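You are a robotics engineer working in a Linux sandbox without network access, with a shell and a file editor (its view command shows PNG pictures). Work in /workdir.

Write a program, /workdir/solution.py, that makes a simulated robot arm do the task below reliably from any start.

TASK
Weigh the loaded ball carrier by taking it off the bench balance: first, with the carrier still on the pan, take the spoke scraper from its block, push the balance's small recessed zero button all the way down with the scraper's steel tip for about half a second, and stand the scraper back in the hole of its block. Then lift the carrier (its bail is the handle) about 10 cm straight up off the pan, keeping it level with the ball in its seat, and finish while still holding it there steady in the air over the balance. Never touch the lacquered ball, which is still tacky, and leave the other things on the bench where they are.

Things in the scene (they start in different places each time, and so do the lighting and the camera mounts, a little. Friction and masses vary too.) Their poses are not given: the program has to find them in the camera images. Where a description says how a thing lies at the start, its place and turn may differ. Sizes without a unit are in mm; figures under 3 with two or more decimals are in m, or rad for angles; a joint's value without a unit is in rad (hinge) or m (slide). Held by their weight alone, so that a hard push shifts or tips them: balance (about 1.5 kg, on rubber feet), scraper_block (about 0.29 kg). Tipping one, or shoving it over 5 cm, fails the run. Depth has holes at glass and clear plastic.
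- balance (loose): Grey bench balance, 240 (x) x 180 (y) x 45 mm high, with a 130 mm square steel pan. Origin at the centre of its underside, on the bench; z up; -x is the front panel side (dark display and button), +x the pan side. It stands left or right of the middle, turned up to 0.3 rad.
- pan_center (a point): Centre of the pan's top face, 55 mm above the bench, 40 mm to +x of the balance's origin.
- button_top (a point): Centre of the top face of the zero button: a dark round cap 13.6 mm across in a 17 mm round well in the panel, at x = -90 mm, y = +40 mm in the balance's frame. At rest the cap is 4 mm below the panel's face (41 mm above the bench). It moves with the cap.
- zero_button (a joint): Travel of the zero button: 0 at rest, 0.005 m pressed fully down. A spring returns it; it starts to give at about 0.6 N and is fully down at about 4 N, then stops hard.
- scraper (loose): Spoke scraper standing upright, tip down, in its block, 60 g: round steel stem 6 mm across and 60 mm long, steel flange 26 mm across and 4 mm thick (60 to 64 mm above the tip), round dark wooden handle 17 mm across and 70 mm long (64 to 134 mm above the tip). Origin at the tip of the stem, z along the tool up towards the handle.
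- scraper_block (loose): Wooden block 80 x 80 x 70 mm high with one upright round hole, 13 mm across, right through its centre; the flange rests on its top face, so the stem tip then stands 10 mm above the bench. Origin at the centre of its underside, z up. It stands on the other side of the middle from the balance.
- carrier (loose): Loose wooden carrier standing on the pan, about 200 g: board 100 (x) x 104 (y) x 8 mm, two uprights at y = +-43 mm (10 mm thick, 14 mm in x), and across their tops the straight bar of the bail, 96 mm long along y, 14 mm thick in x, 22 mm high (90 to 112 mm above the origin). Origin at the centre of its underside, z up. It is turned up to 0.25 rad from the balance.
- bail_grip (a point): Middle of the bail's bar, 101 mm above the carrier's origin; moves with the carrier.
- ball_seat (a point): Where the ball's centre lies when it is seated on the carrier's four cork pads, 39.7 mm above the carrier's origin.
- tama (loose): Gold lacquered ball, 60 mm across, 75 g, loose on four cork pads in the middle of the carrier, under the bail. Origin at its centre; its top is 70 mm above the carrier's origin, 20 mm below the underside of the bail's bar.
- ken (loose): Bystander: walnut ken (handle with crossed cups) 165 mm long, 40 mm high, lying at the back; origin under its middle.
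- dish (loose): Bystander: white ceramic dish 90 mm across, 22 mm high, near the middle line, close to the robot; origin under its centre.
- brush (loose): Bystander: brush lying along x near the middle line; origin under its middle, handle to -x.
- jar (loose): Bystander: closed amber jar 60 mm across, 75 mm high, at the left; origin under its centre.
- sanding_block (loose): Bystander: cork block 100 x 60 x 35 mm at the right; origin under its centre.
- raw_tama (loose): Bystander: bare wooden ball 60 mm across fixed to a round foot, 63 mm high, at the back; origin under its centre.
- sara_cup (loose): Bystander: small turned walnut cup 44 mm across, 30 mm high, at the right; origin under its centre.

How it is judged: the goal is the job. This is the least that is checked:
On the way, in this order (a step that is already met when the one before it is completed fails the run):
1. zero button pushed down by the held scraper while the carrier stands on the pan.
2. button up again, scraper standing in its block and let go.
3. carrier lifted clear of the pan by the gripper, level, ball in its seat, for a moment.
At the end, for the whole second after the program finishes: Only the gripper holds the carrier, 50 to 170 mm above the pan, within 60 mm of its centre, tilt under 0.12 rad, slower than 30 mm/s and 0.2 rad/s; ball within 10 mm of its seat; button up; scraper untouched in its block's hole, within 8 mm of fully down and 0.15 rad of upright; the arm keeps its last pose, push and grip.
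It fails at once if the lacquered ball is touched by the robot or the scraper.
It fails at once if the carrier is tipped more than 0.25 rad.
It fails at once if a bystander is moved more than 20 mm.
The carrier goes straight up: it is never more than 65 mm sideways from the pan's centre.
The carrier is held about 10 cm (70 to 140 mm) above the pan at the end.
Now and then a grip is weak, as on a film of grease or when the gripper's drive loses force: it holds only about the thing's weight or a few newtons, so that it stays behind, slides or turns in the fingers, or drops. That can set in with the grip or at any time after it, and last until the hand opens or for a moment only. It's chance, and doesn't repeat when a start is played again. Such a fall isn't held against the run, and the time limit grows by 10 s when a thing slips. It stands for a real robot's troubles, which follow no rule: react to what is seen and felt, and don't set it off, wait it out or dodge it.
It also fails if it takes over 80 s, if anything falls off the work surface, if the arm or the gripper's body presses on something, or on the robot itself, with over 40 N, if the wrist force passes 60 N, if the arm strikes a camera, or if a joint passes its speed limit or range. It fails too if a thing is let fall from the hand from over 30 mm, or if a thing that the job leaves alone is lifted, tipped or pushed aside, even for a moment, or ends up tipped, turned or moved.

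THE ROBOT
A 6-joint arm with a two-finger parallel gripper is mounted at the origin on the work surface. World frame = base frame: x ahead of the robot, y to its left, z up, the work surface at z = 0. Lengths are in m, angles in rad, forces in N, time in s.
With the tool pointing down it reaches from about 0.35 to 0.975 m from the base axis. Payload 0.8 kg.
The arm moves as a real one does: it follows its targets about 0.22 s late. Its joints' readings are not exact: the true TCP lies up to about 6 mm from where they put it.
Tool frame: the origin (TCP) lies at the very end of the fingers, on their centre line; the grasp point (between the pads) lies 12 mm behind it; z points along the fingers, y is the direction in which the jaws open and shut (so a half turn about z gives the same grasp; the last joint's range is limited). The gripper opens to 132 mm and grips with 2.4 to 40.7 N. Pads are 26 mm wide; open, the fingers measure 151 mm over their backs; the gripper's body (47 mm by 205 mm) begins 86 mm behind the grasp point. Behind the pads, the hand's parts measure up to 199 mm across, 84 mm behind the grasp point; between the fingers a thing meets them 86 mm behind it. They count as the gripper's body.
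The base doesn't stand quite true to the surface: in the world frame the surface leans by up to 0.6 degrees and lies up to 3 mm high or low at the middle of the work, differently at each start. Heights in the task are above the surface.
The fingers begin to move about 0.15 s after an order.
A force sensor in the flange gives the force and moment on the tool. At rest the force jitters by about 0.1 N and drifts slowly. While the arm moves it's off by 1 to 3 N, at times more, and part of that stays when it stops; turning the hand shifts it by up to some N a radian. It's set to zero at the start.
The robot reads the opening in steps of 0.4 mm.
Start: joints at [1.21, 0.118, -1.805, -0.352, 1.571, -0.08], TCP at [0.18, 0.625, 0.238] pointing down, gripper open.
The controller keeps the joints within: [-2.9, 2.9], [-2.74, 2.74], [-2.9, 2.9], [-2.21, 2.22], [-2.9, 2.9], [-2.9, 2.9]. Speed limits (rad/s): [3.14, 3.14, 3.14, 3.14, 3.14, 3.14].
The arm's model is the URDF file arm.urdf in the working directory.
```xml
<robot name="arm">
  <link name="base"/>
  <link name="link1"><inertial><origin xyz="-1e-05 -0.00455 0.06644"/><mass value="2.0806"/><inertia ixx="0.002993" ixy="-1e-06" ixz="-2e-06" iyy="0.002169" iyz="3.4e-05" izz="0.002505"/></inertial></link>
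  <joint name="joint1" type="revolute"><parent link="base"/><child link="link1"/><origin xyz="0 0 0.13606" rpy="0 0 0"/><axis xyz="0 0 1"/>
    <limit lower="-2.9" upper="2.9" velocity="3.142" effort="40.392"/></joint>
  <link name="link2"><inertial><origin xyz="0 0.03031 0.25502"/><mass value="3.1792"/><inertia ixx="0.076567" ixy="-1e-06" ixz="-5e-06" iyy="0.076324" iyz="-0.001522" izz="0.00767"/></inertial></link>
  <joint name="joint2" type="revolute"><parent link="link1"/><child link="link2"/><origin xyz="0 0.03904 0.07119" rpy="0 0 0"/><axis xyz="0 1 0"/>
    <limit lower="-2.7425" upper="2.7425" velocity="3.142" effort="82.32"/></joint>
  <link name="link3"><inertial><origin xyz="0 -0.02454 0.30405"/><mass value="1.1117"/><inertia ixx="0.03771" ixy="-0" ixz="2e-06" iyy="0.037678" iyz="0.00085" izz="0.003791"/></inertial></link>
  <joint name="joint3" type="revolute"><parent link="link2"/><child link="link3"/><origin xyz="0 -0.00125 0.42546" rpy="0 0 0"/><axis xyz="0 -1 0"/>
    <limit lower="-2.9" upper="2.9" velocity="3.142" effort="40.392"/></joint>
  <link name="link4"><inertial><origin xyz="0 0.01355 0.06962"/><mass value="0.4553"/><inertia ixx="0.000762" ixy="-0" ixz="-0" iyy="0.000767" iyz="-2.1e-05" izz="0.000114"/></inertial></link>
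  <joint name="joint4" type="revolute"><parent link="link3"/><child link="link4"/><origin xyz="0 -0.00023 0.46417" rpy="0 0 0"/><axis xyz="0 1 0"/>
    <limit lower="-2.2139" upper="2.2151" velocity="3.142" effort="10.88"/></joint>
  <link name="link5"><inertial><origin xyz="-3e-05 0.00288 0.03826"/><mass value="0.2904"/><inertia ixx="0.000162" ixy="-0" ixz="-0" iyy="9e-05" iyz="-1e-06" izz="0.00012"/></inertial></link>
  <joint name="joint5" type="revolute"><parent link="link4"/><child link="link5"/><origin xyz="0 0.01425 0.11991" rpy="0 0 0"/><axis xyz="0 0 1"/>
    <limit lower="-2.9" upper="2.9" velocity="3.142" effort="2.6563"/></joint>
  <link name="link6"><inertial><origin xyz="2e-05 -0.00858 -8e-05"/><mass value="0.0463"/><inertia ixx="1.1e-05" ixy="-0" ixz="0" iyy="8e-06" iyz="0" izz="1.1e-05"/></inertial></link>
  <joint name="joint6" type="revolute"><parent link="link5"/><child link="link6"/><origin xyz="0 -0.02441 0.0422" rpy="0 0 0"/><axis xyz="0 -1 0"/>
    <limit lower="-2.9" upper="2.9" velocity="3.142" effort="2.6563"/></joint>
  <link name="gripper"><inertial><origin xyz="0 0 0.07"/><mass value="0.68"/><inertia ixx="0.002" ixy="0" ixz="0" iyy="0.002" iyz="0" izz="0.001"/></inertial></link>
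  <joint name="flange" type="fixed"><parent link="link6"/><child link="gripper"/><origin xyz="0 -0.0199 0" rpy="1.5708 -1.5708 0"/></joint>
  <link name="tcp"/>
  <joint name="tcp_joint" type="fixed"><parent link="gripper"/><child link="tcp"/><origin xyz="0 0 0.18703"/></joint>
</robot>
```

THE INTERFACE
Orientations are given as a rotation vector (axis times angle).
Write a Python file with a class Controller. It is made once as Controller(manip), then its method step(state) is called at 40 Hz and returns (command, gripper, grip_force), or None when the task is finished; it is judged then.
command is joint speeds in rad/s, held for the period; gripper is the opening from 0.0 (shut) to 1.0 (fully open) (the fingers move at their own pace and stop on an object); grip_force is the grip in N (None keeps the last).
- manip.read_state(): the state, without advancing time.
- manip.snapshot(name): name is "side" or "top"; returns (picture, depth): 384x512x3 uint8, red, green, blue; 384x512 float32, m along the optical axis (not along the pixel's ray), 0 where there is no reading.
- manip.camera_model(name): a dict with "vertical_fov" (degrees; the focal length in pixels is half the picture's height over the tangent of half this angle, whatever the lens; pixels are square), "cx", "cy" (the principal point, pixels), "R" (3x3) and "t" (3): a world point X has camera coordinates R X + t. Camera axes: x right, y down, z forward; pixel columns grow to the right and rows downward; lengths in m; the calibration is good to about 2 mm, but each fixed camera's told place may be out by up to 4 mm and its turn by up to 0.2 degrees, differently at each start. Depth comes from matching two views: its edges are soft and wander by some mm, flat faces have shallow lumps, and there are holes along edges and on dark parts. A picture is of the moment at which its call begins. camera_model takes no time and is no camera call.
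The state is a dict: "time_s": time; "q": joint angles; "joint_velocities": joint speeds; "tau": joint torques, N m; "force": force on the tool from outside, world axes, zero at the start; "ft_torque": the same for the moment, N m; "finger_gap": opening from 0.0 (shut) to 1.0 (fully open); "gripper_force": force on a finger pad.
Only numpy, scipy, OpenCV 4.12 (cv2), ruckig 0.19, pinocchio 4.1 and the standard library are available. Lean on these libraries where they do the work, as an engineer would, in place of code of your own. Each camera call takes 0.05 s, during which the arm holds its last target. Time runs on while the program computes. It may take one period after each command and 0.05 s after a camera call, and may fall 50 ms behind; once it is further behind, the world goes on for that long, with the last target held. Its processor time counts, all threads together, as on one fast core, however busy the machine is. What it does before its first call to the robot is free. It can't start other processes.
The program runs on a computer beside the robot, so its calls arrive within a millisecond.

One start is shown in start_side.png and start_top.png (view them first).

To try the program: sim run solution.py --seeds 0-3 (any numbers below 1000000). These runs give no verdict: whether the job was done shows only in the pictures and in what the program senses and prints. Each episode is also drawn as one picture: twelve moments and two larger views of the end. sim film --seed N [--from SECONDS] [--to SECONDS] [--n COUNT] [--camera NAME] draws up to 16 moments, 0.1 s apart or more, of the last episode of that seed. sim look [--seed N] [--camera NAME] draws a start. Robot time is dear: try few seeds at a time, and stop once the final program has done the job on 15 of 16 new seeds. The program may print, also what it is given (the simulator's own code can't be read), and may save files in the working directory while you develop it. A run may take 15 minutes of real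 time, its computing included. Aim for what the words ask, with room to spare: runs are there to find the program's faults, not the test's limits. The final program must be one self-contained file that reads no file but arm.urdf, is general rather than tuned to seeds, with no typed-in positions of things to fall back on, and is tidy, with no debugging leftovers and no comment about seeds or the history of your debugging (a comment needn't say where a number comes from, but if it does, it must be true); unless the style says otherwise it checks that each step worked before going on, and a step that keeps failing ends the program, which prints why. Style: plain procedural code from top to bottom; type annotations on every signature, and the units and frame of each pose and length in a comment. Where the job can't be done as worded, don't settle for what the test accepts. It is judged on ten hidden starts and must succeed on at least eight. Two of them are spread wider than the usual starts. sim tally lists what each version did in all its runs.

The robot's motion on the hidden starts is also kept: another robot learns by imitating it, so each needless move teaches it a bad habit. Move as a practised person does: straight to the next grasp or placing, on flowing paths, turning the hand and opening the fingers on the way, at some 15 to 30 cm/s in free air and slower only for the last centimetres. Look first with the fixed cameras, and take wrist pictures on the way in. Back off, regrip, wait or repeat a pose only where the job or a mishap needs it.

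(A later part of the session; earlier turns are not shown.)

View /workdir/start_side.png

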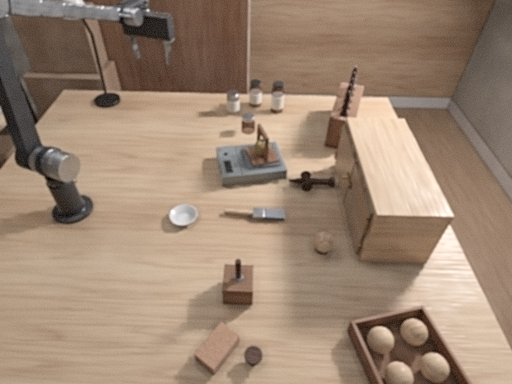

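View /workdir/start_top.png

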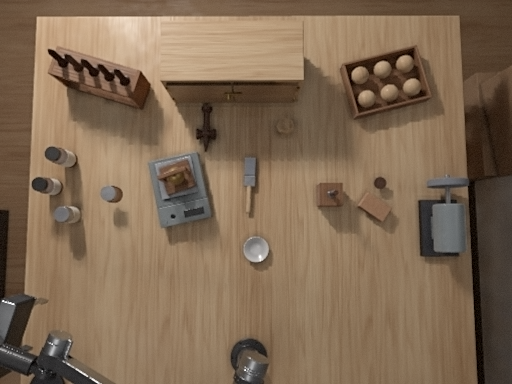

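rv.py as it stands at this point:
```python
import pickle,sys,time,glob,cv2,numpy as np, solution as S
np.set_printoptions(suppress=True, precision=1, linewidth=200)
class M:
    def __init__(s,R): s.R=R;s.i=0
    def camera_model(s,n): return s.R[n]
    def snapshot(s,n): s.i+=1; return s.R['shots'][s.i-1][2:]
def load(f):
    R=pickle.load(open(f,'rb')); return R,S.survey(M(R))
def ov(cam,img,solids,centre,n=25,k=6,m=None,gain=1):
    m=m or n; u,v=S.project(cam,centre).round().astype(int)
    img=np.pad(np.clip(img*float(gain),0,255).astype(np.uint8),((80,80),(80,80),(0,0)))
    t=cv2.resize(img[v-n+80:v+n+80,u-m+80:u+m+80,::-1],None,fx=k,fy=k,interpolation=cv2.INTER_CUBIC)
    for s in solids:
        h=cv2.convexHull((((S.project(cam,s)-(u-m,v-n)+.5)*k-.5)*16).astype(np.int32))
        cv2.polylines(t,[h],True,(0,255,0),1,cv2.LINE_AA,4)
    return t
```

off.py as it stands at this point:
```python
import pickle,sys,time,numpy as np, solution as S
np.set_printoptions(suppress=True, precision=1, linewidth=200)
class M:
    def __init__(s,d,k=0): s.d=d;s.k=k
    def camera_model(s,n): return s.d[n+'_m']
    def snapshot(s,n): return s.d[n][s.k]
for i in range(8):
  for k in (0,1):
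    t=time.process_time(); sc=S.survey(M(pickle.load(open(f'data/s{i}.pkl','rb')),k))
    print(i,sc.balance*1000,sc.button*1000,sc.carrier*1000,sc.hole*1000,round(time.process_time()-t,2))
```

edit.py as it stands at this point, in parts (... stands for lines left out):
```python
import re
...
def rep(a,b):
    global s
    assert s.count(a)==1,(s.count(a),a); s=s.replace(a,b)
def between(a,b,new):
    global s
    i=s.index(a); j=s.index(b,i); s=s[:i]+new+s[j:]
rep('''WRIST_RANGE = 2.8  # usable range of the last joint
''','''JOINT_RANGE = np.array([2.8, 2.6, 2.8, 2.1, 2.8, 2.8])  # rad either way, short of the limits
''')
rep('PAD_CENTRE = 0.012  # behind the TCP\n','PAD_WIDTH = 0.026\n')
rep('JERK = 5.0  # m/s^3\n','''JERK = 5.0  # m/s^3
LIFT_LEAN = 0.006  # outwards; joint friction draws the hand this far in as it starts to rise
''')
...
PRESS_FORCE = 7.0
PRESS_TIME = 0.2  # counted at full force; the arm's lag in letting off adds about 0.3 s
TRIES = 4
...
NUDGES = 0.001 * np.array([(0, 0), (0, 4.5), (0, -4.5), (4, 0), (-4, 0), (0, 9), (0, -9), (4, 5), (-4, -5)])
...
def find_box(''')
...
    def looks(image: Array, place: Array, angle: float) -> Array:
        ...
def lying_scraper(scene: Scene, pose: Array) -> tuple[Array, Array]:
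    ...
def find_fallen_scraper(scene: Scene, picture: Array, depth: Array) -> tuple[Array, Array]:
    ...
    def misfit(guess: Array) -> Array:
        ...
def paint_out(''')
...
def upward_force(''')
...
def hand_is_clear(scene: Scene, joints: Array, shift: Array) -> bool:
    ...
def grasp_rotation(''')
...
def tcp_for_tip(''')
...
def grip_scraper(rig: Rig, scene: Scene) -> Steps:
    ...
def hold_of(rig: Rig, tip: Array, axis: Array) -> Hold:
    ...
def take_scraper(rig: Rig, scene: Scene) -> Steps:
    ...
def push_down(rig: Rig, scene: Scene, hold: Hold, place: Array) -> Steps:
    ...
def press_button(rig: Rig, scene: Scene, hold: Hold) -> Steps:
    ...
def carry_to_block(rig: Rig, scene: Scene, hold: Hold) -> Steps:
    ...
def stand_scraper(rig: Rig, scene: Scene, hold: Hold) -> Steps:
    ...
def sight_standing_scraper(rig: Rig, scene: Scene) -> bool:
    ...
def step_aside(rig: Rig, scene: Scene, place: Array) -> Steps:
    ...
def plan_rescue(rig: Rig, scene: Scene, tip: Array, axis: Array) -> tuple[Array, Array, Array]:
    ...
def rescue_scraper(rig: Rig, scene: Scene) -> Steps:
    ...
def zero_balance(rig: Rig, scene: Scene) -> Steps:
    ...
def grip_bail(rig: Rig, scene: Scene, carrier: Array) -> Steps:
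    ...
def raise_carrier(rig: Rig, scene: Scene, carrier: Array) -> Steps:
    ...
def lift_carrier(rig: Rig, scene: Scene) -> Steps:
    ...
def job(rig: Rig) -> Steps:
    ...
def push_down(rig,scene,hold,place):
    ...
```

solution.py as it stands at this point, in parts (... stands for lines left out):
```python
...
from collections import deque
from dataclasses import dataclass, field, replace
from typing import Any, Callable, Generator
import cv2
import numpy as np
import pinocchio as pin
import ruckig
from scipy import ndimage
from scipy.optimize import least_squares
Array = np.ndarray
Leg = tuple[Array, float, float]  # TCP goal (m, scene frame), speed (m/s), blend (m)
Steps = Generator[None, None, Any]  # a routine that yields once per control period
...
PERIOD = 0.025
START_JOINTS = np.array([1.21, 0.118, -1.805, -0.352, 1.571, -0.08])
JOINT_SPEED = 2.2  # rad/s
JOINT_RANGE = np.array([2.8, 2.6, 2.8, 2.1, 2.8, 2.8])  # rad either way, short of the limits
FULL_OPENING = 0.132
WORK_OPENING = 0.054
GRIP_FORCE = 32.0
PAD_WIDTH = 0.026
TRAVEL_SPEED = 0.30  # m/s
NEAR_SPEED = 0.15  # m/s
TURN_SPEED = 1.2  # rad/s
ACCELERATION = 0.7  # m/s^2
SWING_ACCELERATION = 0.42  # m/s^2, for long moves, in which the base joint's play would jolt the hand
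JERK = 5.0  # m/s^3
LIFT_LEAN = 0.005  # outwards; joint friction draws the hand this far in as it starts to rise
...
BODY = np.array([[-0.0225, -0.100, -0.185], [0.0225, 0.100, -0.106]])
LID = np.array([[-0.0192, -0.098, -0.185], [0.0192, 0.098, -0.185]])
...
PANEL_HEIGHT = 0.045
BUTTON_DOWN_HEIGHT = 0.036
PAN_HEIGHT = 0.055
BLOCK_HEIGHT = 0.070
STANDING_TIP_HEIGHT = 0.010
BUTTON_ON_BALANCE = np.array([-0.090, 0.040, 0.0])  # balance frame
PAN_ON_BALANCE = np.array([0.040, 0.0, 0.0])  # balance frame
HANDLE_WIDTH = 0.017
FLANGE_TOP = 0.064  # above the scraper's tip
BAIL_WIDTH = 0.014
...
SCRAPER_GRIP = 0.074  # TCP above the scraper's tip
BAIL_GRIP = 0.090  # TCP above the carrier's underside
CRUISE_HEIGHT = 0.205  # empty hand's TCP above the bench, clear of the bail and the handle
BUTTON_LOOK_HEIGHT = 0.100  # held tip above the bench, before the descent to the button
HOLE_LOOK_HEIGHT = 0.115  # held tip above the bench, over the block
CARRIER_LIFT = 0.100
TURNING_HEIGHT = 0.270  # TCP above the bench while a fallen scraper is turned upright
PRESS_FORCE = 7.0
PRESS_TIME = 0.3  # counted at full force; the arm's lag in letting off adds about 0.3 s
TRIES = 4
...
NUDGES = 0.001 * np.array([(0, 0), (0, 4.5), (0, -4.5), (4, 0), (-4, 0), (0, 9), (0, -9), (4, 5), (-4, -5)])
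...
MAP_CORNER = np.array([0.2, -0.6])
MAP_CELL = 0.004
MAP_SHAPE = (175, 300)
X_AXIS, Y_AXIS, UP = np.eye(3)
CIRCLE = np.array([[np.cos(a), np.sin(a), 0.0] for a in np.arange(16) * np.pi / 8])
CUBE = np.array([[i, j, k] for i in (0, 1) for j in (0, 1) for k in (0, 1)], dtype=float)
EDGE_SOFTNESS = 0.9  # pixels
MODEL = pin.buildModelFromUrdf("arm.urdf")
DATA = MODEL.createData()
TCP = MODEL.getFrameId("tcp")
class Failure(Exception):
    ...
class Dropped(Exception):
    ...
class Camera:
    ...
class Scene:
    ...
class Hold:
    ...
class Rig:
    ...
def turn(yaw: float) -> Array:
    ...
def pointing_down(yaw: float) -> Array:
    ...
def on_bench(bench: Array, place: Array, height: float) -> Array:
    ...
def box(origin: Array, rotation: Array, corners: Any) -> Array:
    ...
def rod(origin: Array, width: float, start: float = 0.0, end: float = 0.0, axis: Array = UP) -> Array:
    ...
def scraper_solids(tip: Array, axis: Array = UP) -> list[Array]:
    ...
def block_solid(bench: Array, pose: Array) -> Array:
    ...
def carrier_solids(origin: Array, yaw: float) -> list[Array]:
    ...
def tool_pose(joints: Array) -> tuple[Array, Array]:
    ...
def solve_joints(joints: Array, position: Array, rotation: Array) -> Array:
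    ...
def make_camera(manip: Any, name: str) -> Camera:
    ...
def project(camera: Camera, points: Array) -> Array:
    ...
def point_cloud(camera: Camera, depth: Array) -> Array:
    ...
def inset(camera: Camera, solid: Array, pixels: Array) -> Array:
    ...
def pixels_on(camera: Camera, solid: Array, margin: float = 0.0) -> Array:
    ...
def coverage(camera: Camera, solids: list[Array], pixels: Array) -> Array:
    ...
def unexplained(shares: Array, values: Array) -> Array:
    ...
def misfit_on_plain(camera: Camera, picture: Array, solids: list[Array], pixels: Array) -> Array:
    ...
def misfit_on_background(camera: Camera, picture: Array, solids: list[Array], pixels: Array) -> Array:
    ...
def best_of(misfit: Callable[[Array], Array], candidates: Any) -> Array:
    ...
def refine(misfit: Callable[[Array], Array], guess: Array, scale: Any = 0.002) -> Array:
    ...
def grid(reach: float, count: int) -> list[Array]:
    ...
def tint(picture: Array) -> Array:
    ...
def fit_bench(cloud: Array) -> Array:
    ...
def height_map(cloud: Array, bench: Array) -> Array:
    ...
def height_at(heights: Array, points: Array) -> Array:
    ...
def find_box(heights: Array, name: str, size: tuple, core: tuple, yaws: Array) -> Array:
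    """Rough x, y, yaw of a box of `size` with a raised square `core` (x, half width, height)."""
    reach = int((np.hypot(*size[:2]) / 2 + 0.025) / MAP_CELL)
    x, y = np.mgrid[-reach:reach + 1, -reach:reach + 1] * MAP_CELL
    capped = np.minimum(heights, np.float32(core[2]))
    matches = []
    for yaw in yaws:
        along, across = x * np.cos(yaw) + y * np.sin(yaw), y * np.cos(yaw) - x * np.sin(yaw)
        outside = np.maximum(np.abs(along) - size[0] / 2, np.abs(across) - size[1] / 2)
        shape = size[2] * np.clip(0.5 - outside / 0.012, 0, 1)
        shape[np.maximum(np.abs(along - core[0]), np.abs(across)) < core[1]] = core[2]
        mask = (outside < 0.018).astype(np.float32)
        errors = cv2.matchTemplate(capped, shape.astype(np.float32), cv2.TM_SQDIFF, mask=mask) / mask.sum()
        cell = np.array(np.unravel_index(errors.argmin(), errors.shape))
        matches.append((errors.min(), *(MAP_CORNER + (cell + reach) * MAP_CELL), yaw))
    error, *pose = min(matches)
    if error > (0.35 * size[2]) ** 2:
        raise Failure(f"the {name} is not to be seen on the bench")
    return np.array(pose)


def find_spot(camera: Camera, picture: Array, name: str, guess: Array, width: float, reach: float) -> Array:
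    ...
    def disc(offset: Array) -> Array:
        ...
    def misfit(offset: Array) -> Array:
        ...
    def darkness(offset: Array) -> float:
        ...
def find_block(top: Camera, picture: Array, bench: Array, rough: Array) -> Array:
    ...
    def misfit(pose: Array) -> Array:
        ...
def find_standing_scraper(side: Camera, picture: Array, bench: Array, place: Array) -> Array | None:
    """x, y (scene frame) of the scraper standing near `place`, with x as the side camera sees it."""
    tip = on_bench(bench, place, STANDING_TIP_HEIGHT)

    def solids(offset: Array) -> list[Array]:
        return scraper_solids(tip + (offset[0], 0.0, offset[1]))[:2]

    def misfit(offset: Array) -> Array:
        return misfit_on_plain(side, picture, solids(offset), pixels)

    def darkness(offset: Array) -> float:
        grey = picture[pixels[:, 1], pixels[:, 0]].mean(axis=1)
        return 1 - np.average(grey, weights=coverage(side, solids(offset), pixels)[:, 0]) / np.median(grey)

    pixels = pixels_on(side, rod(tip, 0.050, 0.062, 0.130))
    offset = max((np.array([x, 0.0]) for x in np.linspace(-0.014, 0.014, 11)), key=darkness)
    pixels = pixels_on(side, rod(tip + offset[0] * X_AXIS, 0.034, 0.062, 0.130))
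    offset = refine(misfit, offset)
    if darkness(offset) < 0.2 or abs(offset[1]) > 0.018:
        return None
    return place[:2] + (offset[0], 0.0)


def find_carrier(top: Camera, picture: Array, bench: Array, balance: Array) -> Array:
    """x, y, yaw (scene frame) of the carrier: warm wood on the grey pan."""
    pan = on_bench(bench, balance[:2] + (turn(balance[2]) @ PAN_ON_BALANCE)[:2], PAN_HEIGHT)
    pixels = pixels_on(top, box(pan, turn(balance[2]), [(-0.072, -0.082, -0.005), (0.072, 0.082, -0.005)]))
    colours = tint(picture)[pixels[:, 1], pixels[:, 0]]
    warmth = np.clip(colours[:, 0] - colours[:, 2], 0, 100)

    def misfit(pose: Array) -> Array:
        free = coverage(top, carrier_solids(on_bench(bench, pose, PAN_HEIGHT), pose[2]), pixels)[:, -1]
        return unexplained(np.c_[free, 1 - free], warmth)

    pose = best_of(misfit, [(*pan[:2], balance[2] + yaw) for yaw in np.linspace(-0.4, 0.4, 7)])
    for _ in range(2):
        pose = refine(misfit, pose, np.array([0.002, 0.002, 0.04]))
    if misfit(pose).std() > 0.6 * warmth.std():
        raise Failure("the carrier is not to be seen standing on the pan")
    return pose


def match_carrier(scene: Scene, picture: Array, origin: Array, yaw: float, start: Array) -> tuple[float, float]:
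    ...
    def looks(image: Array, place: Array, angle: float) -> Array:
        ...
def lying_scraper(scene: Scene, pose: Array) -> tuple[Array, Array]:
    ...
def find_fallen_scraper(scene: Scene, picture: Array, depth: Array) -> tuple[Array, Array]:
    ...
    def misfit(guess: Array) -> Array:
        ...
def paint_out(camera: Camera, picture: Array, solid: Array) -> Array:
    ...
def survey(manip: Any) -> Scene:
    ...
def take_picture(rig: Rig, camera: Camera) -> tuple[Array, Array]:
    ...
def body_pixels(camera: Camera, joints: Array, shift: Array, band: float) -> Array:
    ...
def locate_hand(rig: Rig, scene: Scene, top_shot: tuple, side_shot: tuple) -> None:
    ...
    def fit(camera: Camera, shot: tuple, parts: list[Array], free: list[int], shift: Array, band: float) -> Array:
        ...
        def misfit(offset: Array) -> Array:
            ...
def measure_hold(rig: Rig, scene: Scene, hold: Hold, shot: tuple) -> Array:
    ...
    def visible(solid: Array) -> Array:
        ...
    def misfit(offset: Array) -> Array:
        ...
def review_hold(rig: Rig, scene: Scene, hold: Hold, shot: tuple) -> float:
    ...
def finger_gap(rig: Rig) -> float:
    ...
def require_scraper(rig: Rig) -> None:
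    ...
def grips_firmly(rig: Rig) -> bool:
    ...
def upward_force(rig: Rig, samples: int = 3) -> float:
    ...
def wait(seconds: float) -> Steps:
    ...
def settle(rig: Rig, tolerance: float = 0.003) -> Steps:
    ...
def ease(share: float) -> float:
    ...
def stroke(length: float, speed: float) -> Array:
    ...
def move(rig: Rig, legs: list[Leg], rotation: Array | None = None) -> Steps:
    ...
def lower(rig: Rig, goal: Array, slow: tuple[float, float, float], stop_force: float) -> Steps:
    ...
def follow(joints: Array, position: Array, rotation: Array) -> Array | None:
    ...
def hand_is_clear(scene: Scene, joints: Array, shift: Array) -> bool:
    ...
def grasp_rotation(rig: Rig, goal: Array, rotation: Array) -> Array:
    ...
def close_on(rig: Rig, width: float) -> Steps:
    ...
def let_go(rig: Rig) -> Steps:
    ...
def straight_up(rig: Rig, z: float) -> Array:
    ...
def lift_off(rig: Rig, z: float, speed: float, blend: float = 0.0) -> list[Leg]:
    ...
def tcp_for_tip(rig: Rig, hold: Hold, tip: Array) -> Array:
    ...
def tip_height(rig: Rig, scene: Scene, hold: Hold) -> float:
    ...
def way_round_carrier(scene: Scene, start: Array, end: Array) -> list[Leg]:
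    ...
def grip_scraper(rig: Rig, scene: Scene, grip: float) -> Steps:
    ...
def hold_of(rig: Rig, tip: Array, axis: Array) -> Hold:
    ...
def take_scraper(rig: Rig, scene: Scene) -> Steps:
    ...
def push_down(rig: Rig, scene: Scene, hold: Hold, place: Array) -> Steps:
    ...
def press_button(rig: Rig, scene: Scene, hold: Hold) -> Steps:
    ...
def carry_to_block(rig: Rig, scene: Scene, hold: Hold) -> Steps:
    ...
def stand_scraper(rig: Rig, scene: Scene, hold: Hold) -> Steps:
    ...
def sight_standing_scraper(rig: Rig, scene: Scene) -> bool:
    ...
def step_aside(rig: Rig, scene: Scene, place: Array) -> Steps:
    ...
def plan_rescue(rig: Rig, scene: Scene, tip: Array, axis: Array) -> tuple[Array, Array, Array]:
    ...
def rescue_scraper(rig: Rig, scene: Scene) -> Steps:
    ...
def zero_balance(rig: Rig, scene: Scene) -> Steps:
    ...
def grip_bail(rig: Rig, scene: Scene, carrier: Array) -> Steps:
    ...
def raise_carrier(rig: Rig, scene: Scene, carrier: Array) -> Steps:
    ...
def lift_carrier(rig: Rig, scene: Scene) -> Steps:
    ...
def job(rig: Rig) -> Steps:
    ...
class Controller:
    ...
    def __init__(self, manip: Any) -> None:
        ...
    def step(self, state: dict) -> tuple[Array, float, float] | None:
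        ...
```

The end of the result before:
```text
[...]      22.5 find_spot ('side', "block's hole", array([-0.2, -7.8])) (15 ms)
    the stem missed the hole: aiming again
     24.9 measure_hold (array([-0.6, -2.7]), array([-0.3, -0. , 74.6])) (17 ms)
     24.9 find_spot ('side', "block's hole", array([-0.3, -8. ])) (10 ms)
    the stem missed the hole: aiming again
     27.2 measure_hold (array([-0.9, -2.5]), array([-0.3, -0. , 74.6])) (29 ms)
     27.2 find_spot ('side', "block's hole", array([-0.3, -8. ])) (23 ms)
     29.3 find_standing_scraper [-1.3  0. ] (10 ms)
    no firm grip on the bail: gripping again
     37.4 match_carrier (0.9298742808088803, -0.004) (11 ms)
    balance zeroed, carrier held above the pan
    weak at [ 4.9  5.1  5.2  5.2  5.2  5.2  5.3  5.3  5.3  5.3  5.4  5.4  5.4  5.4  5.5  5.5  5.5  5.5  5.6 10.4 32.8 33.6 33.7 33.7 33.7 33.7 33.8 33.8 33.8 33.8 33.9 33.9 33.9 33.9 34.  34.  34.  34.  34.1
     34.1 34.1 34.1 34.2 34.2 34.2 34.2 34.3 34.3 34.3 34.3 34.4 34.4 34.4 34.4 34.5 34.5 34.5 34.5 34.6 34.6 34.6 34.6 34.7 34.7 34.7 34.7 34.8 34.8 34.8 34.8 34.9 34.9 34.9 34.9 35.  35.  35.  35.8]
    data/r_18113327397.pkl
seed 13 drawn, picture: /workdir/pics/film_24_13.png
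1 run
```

```bash
cd /workdir; cat > t12.py <<'E'
from rv import *
from solution import *
R=pickle.load(open('data/r_17842808815.pkl','rb'))
a=np.hstack([R['shots'][0][2],R['shots'][1][2]])[...,::-1]
o=S.find_standing_scraper
def f(side,pic,bench,place):
    print(place*1000); global b; t=on_bench(bench,place,.01); b=[ov(side,pic,x,t+.08*UP,n=32,k=4) for x in ([],scraper_solids(t))]; return place[:2]
S.find_standing_scraper=f; sc=S.survey(M(R)); S.find_standing_scraper=o; c=b
R,sc=load('data/r_17940198147.pkl'); print(sc.bench*1000)
i,shift,tip,axis=R['calls'][1]; s=R['shots'][i]; P,Q=tool_pose(s[1]['q']); T=P+shift+Q@tip
c+=[ov(sc.side,s[2],x,T+.06*UP,n=32,k=4) for x in([],scraper_solids(T,Q@axis))]
s2=R['shots'][i+1]; t=on_bench(sc.bench,sc.hole,.01)
d=[ov(sc.side,s2[2],x,t+.08*UP,n=32,k=4) for x in([],scraper_solids(t))]
s3=R['shots'][i-1]; tp,ax=find_fallen_scraper(sc,s3[2],s3[3])
d+=[ov(sc.top,s3[2],x,tp+.07*ax,n=32,k=4) for x in([],scraper_solids(tp,ax))]
cv2.imwrite('pics/t.png',cv2.resize(np.vstack([a,np.hstack(c),np.hstack(d)]),None,fx=1.7,fy=1.7))
E
python3 t12.py; sim film --seed 11 --from 12 --to 28 --n 16
```

View /workdir/pics/t.png

```text
[ 608.8 -241.6  296.5]
[ -0.8  -3.3 -14.5]
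picture: /workdir/pics/part_0_11.png
```

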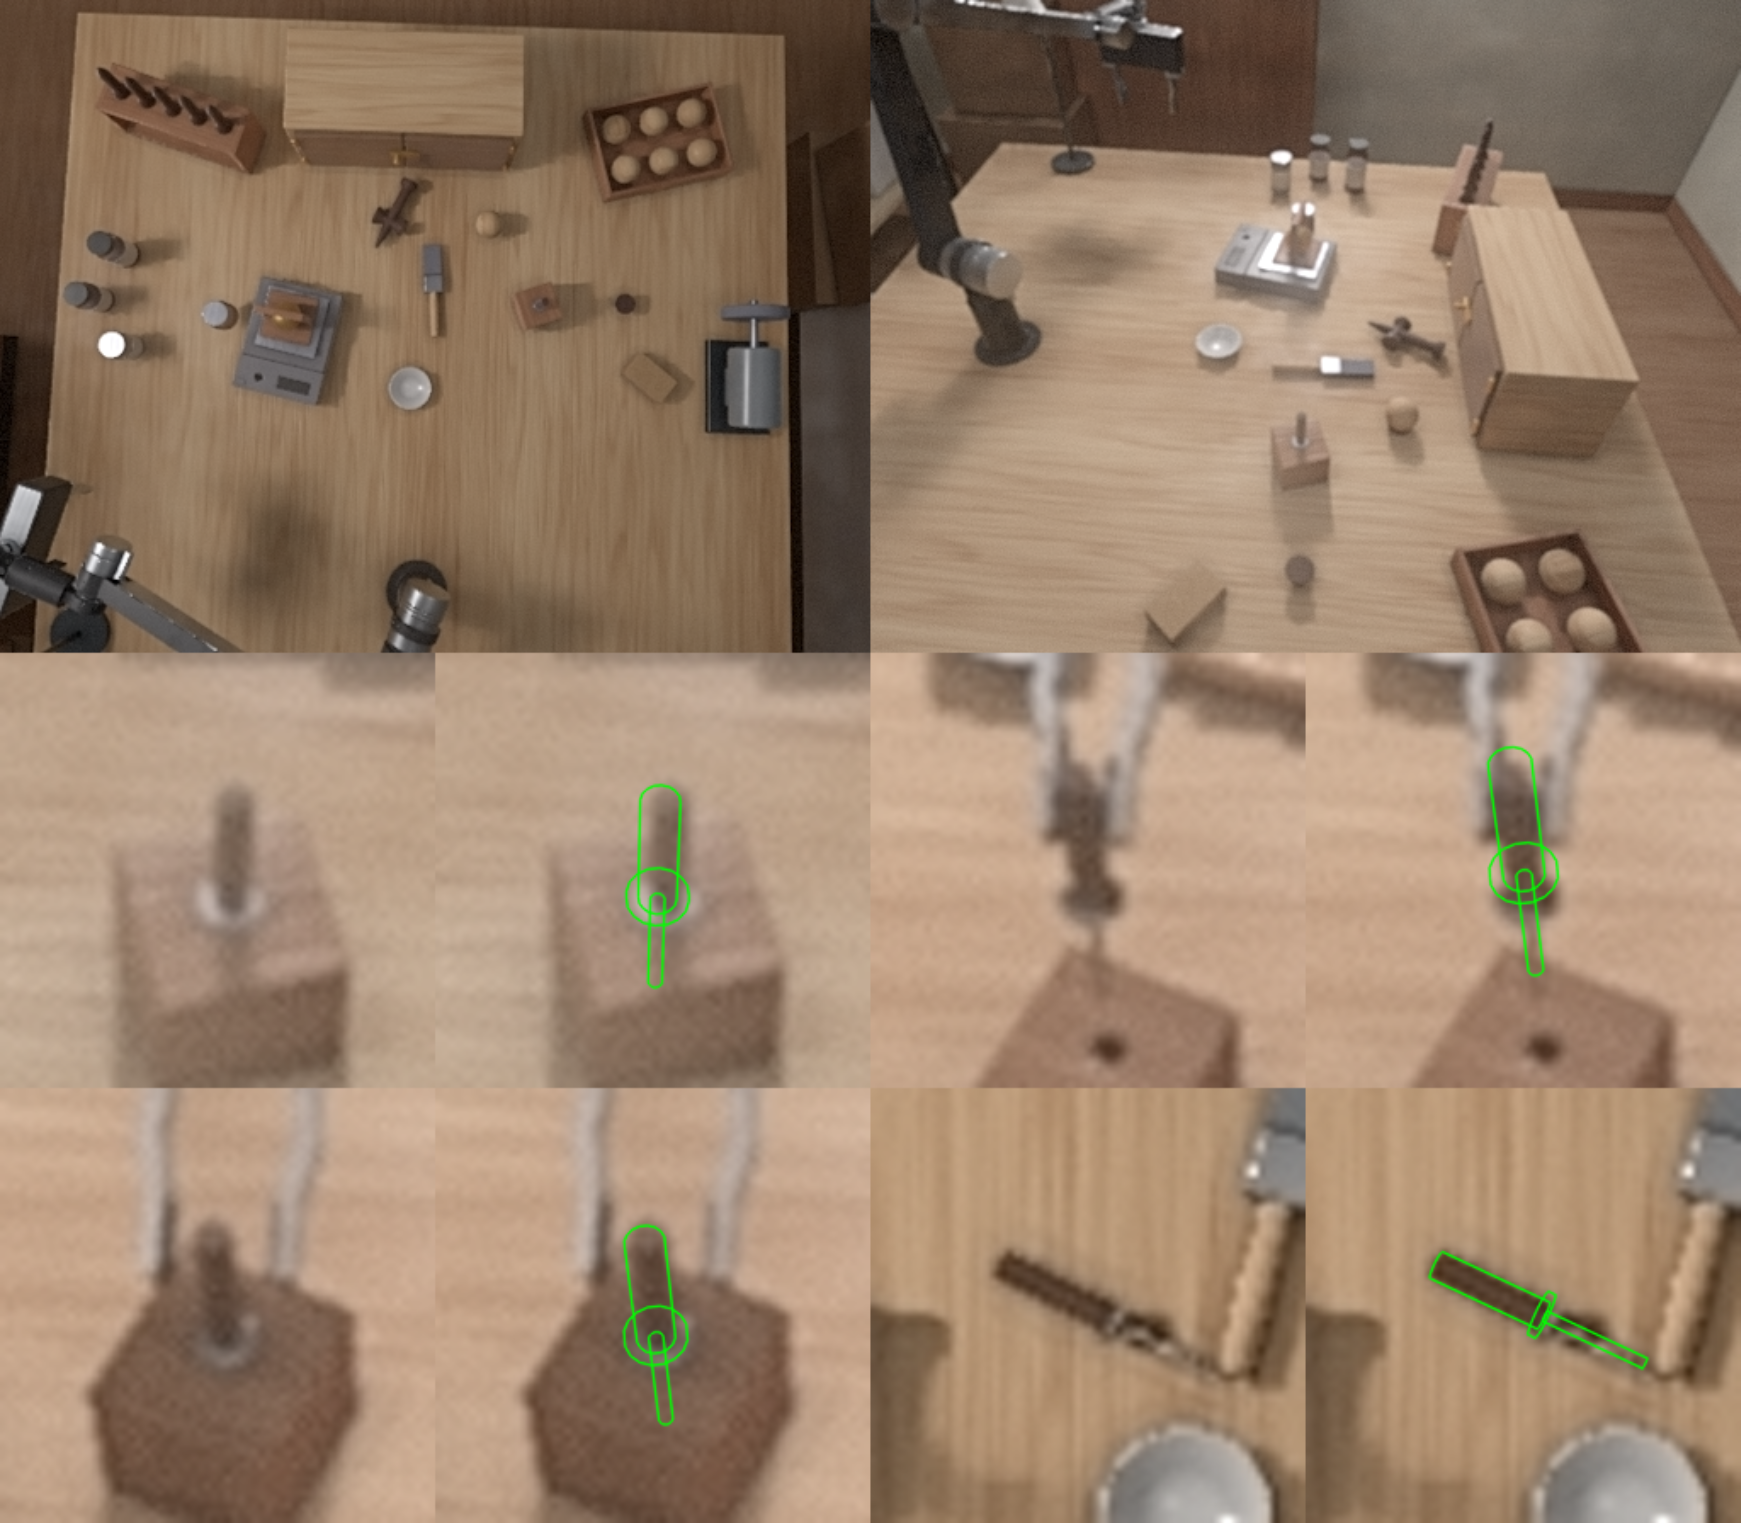

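```bash
cd /workdir; mkdir -p starts; sed -e 's/range(3)/range(1)/' -e 's#data/g_#starts/g_#' -e "s/print(fn,s,.*/print(fn)/" grab.py > grab1.py; sim run grab1.py --seeds 100-131 | grep -e seed -e starts | paste - - | awk '{gsub(":","",$2); system("mv "$NF" starts/s"$2".pkl")}' 2>/dev/null; cp data/s?.pkl starts/; python3 - <<'E'
import pickle
R=pickle.load(open('data/r_17842808815.pkl','rb'))
pickle.dump({'top':[R['shots'][0][2:]],'side':[R['shots'][1][2:]],'top_m':R['top'],'side_m':R['side']},open('starts/s10.pkl','wb'))
E
cat > edit4.py <<'E'
exec(open('edit.py').read().split("rep('''WRIST")[0])
rep('''        return 1 - np.average(grey, weights=coverage(side, solids(offset), pixels)[:, 0]) / np.median(grey)
''','''        foot = tip + (offset[0], 0.0, offset[1])
        strips = [rod(foot + x * X_AXIS, 0.008, 0.082, 0.120) for x in (-0.013, 0.0, 0.013)]
        left, middle, right = (np.average(grey, weights=coverage(side, [strip], pixels)[:, 0]) for strip in strips)
        return 1 - 2 * middle / (left + right)
''')
rep('rod(tip, 0.050, 0.062, 0.130)','rod(tip, 0.060, 0.062, 0.130)')
rep('darkness(offset) < 0.2 or','darkness(offset) < 0.05 or')
open('solution.py','w').write(s)
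E
python3 edit4.py
cat > off.py <<'E'
from rv import *
from solution import *
import re
class M2:
    def __init__(s,d): s.d=d
    def camera_model(s,n): return s.d[n+'_m']
    def snapshot(s,n): return s.d[n][0]
src=open('solution.py').read()
src=re.sub(r'    if (darkness\(offset\)) <',r'    LOG.append(round(\1,2))\n    if \1 <',src)
src=src.replace('    if error > (0.35','    LOG.append(round(float(np.sqrt(error)/size[2]),2))\n    if error > (0.35').replace('    if misfit(pose).std() >','    LOG.append(round(misfit(pose).std()/warmth.std(),2))\n    if misfit(pose).std() >')
import types; X=types.ModuleType('X'); sys.modules['X']=X; X.LOG=[]; exec(src,X.__dict__)
T=[]
for f in sorted(glob.glob('starts/s*')):
    d=pickle.load(open(f,'rb')); X.LOG.clear()
    try: sc=X.survey(M2(d))
    except X.Failure as e: print(f,e,X.LOG); continue
    sp=fit_bench(point_cloud(make_camera(M2(d),'side'),d['side'][0][1]))
    print(f[7:-4],*[float(x) for x in X.LOG],'bal',sc.balance*1000,'hole',sc.hole*1000,'car',sc.carrier[2].round(2),'z',(on_bench(sc.bench,np.array([.55,0]),0)[2]*1000).round(1),(on_bench(sp,np.array([.55,0]),0)[2]*1000).round(1),sc.side.rotation.T@(sc.side.translation-d['side_m']['t'])*1000)
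    b=on_bench(sc.bench,sc.button,.044);t=on_bench(sc.bench,sc.hole,.01);c=on_bench(sc.bench,sc.carrier,.055)
    T.append(np.hstack([ov(sc.side,d['side'][0][0],[rod(b,.026)],b,n=22,m=12,k=3),ov(sc.side,d['side'][0][0],[rod(t,.04,.062,.062)],t+.09*UP,n=22,m=14,k=3),ov(sc.top,d['top'][0][0],[rod(t,.034,.062,.062)],t+.06*UP,n=22,m=16,k=3),ov(sc.top,d['top'][0][0],carrier_solids(c,sc.carrier[2])[3:],c,n=22,k=3)]))
T+=[T[0]*0]*(-len(T)%5)
cv2.imwrite('pics/t.png',np.vstack([np.hstack(T[i:i+5]) for i in range(0,len(T),5)]))
E
OMP_NUM_THREADS=1 python3 off.py
```

View /workdir/pics/t.png

View /workdir/pics/part_0_11.png

```text
s0 0.19 0.44 0.25 0.22 0.17 0.59 bal [ 456.  184. -300.] hole [ 574.5 -118.3] car -0.11 z -3.4 5.3 [-6.5  7.4  0. ]
s1 0.18 0.49 0.36 0.22 0.18 0.55 bal [ 584. -144.  240.] hole [493.1 154.5] car 0.2 z -3.2 -5.0 [ 4.4 -6.7  0. ]
s10 0.19 0.41 0.17 0.23 0.23 0.3 bal [ 524.  288. -180.] hole [ 613.1 -241.6] car -0.18 z -3.0 4.3 [-5.  15.3  0. ]
s100 0.17 0.36 0.26 0.24 0.17 0.57 bal [ 560.  124. -300.] hole [ 504.9 -162.9] car -0.2 z -2.4 -9.1 [-2.2  4.1  0. ]
s101 0.19 0.45 0.5 0.25 0.22 0.59 bal [ 572. -304.   60.] hole [468.  308.5] car 0.04 z -7.3 -6.5 [-1.9  1.5 -0. ]
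s102 0.19 0.48 0.14 0.16 0.21 0.36 bal [ 428.  324. -120.] hole [ 673.6 -155.2] car 0.02 z -0.4 2.4 [ -0.1 -14.4   0. ]
s103 0.16 0.44 0.44 0.24 0.22 0.57 bal [ 520. -264.  240.] hole [458.4 323.2] car 0.18 z -5.9 2.9 [-8.  3.  0.]
s104 0.2 0.54 0.17 0.18 0.22 0.63 bal [ 516.  296. -240.] hole [ 570.4 -302.7] car -0.08 z -2.9 -3.5 [-2.   2.1  0. ]
s105 0.18 0.49 0.16 0.15 0.26 0.62 bal [592. 356.   0.] hole [ 602.3 -303.9] car -0.15 z -3.8 -1.3 [-9.2 -1.4  0. ]
s106 0.19 0.53 0.44 0.26 0.25 0.66 bal [ 564. -256.  -60.] hole [546.8 197.2] car 0.22 z -7.3 0.2 [ 2.   5.4 -0. ]
s107 0.18 0.5 0.27 0.21 0.18 0.68 bal [540. 200. 120.] hole [ 549.7 -257.2] car -0.11 z -2.4 0.7 [-6.   7.6  0. ]
s108 0.17 0.53 0.24 0.2 0.19 0.67 bal [604. 252. -60.] hole [ 489.8 -358.5] car -0.14 z -1.1 7.4 [ 2.3 14.8  0. ]
s109 0.18 0.49 0.45 0.19 0.25 0.61 bal [ 564. -328. -120.] hole [618.1 166.7] car -0.01 z 0.9 3.0 [ 0.5 13.1  0. ]
s110 0.17 0.55 0.42 0.2 0.19 0.47 bal [ 624. -176.    0.] hole [537.3 279.5] car -0.22 z -9.6 1.3 [10.4  8.5  0. ]
s111 0.17 0.51 0.28 0.23 0.21 0.61 bal [496. 244. 120.] hole [ 487.1 -302.2] car -0.13 z 2.5 -0.4 [1.7 7.7 0. ]
s112 0.17 0.56 0.21 0.26 0.15 0.6 bal [ 588.  264. -300.] hole [ 433.2 -163.2] car -0.04 z -1.2 -2.5 [-0.  -7.1 -0. ]
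s113 0.17 0.41 0.22 0.18 0.19 0.67 bal [472. 236.  60.] hole [ 533.8 -159. ] car -0.05 z 3.3 -0.6 [-6.9 -2.6 -0. ]
s114 0.18 0.53 0.48 0.23 0.16 0.62 bal [ 576. -308.  120.] hole [626.3 103. ] car 0.15 z -2.4 -0.0 [2.8 9.8 0. ]
s115 0.18 0.46 0.39 0.24 0.21 0.51 bal [ 384. -332.  180.] hole [611.  299.6] car 0.17 z -0.6 1.6 [-0.4 -4.3 -0. ]
s116 0.16 0.46 0.25 0.17 0.25 0.64 bal [548. 188. 240.] hole [ 573.8 -274.4] car 0.51 z 6.4 -3.4 [ 5.5 -5.2  0. ]
s117 0.14 0.44 0.22 0.19 0.21 0.51 bal [ 544.  164. -120.] hole [ 468.8 -185.5] car -0.34 z -4.0 3.6 [ 2.3  3.  -0. ]
s118 0.19 0.45 0.44 0.32 0.25 0.59 bal [ 512. -264. -120.] hole [641.7 182.5] car -0.07 z -7.1 0.7 [6.4 5.  0. ]
s119 0.17 0.62 0.22 0.21 0.24 0.73 bal [ 564.  268. -180.] hole [ 647.9 -285.8] car -0.38 z 7.8 -0.1 [ 2.2 -8.7  0. ]
s120 0.18 0.54 0.19 0.16 0.2 0.6 bal [468. 268. 120.] hole [ 528.1 -259.8] car 0.0 z 3.3 -10.2 [-3.4 -9.8 -0. ]
s121 0.19 0.41 0.23 0.26 0.16 0.54 bal [452. 272.  60.] hole [ 551.1 -131.6] car 0.27 z -6.4 6.0 [-0.5 16.4 -0. ]
s122 0.2 0.42 0.27 0.25 0.22 0.66 bal [ 596.  212. -180.] hole [ 571.9 -255.2] car -0.1 z -12.0 1.4 [ 4.8 11.6 -0. ]
s123 0.15 0.53 0.37 0.21 0.18 0.62 bal [ 524. -132. -180.] hole [590.7 130.1] car -0.02 z 9.0 1.0 [ 0.4 -9.1 -0. ]
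s124 0.16 0.5 0.43 0.24 0.19 0.57 bal [ 636. -196.  120.] hole [604.7 266.9] car 0.4 z 9.8 -2.1 [-9.6 -6.6 -0. ]
s125 0.17 0.43 0.22 0.19 0.2 0.63 bal [588. 296.   0.] hole [ 626.9 -282.6] car -0.24 z -0.2 -2.9 [ 4.9  0.6 -0. ]
s126 0.16 0.49 0.23 0.18 0.21 0.58 bal [512. 192. 300.] hole [ 432.  -249.3] car 0.08 z 1.5 2.2 [-1.7  1.2 -0. ]
s127 0.19 0.47 0.28 0.17 0.18 0.71 bal [624. 176. 240.] hole [ 499.7 -286.9] car 0.5 z -7.6 8.4 [-1.6 11.6 -0. ]
s128 0.15 0.42 0.39 0.23 0.25 0.61 bal [ 576. -180.  -60.] hole [475.8 303.5] car 0.11 z 1.8 -5.0 [-1.1 -3.7 -0. ]
s129 0.15 0.45 0.38 0.24 0.19 0.49 bal [ 496. -284.  240.] hole [465.9 156.5] car 0.01 z 0.1 2.2 [ 1.1 -1.2  0. ]
s130 0.18 0.53 0.4 0.2 0.2 0.51 bal [ 612. -188.  -60.] hole [603.5 277.9] car 0.05 z 3.3 7.9 [-0.6 -6.9  0. ]
s131 0.17 0.47 0.27 0.25 0.16 0.59 bal [ 572.  168. -180.] hole [ 455.  -155.1] car -0.1 z -8.7 -3.4 [ 2.2  8.9 -0. ]
s2 0.16 0.57 0.28 0.25 0.25 0.64 bal [ 460.  132. -240.] hole [ 629.3 -230.6] car -0.28 z 1.3 -6.6 [-2.  -0.1 -0. ]
s3 0.17 0.48 0.43 0.2 0.19 0.61 bal [ 572. -220.   60.] hole [452.2 122.2] car 0.02 z -1.7 -7.5 [ 0.9  0.3 -0. ]
s4 0.19 0.47 0.18 0.17 0.22 0.53 bal [ 576.  332. -240.] hole [ 524.1 -124. ] car -0.29 z 2.8 0.3 [-2.1  2.8 -0. ]
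s5 0.15 0.5 0.42 0.19 0.21 0.59 bal [ 548. -248. -120.] hole [504. 312.] car -0.16 z -6.9 -2.8 [-0.7  6.2 -0. ]
s6 0.17 0.42 0.21 0.26 0.19 0.62 bal [ 572.  140. -120.] hole [ 586.8 -235.4] car -0.34 z 5.9 -0.7 [3.5 2.1 0. ]
s7 0.14 0.46 0.4 0.24 0.23 0.49 bal [ 552. -172. -180.] hole [631.4 228.7] car -0.29 z 2.8 2.5 [-1.8  1.8  0. ]
```

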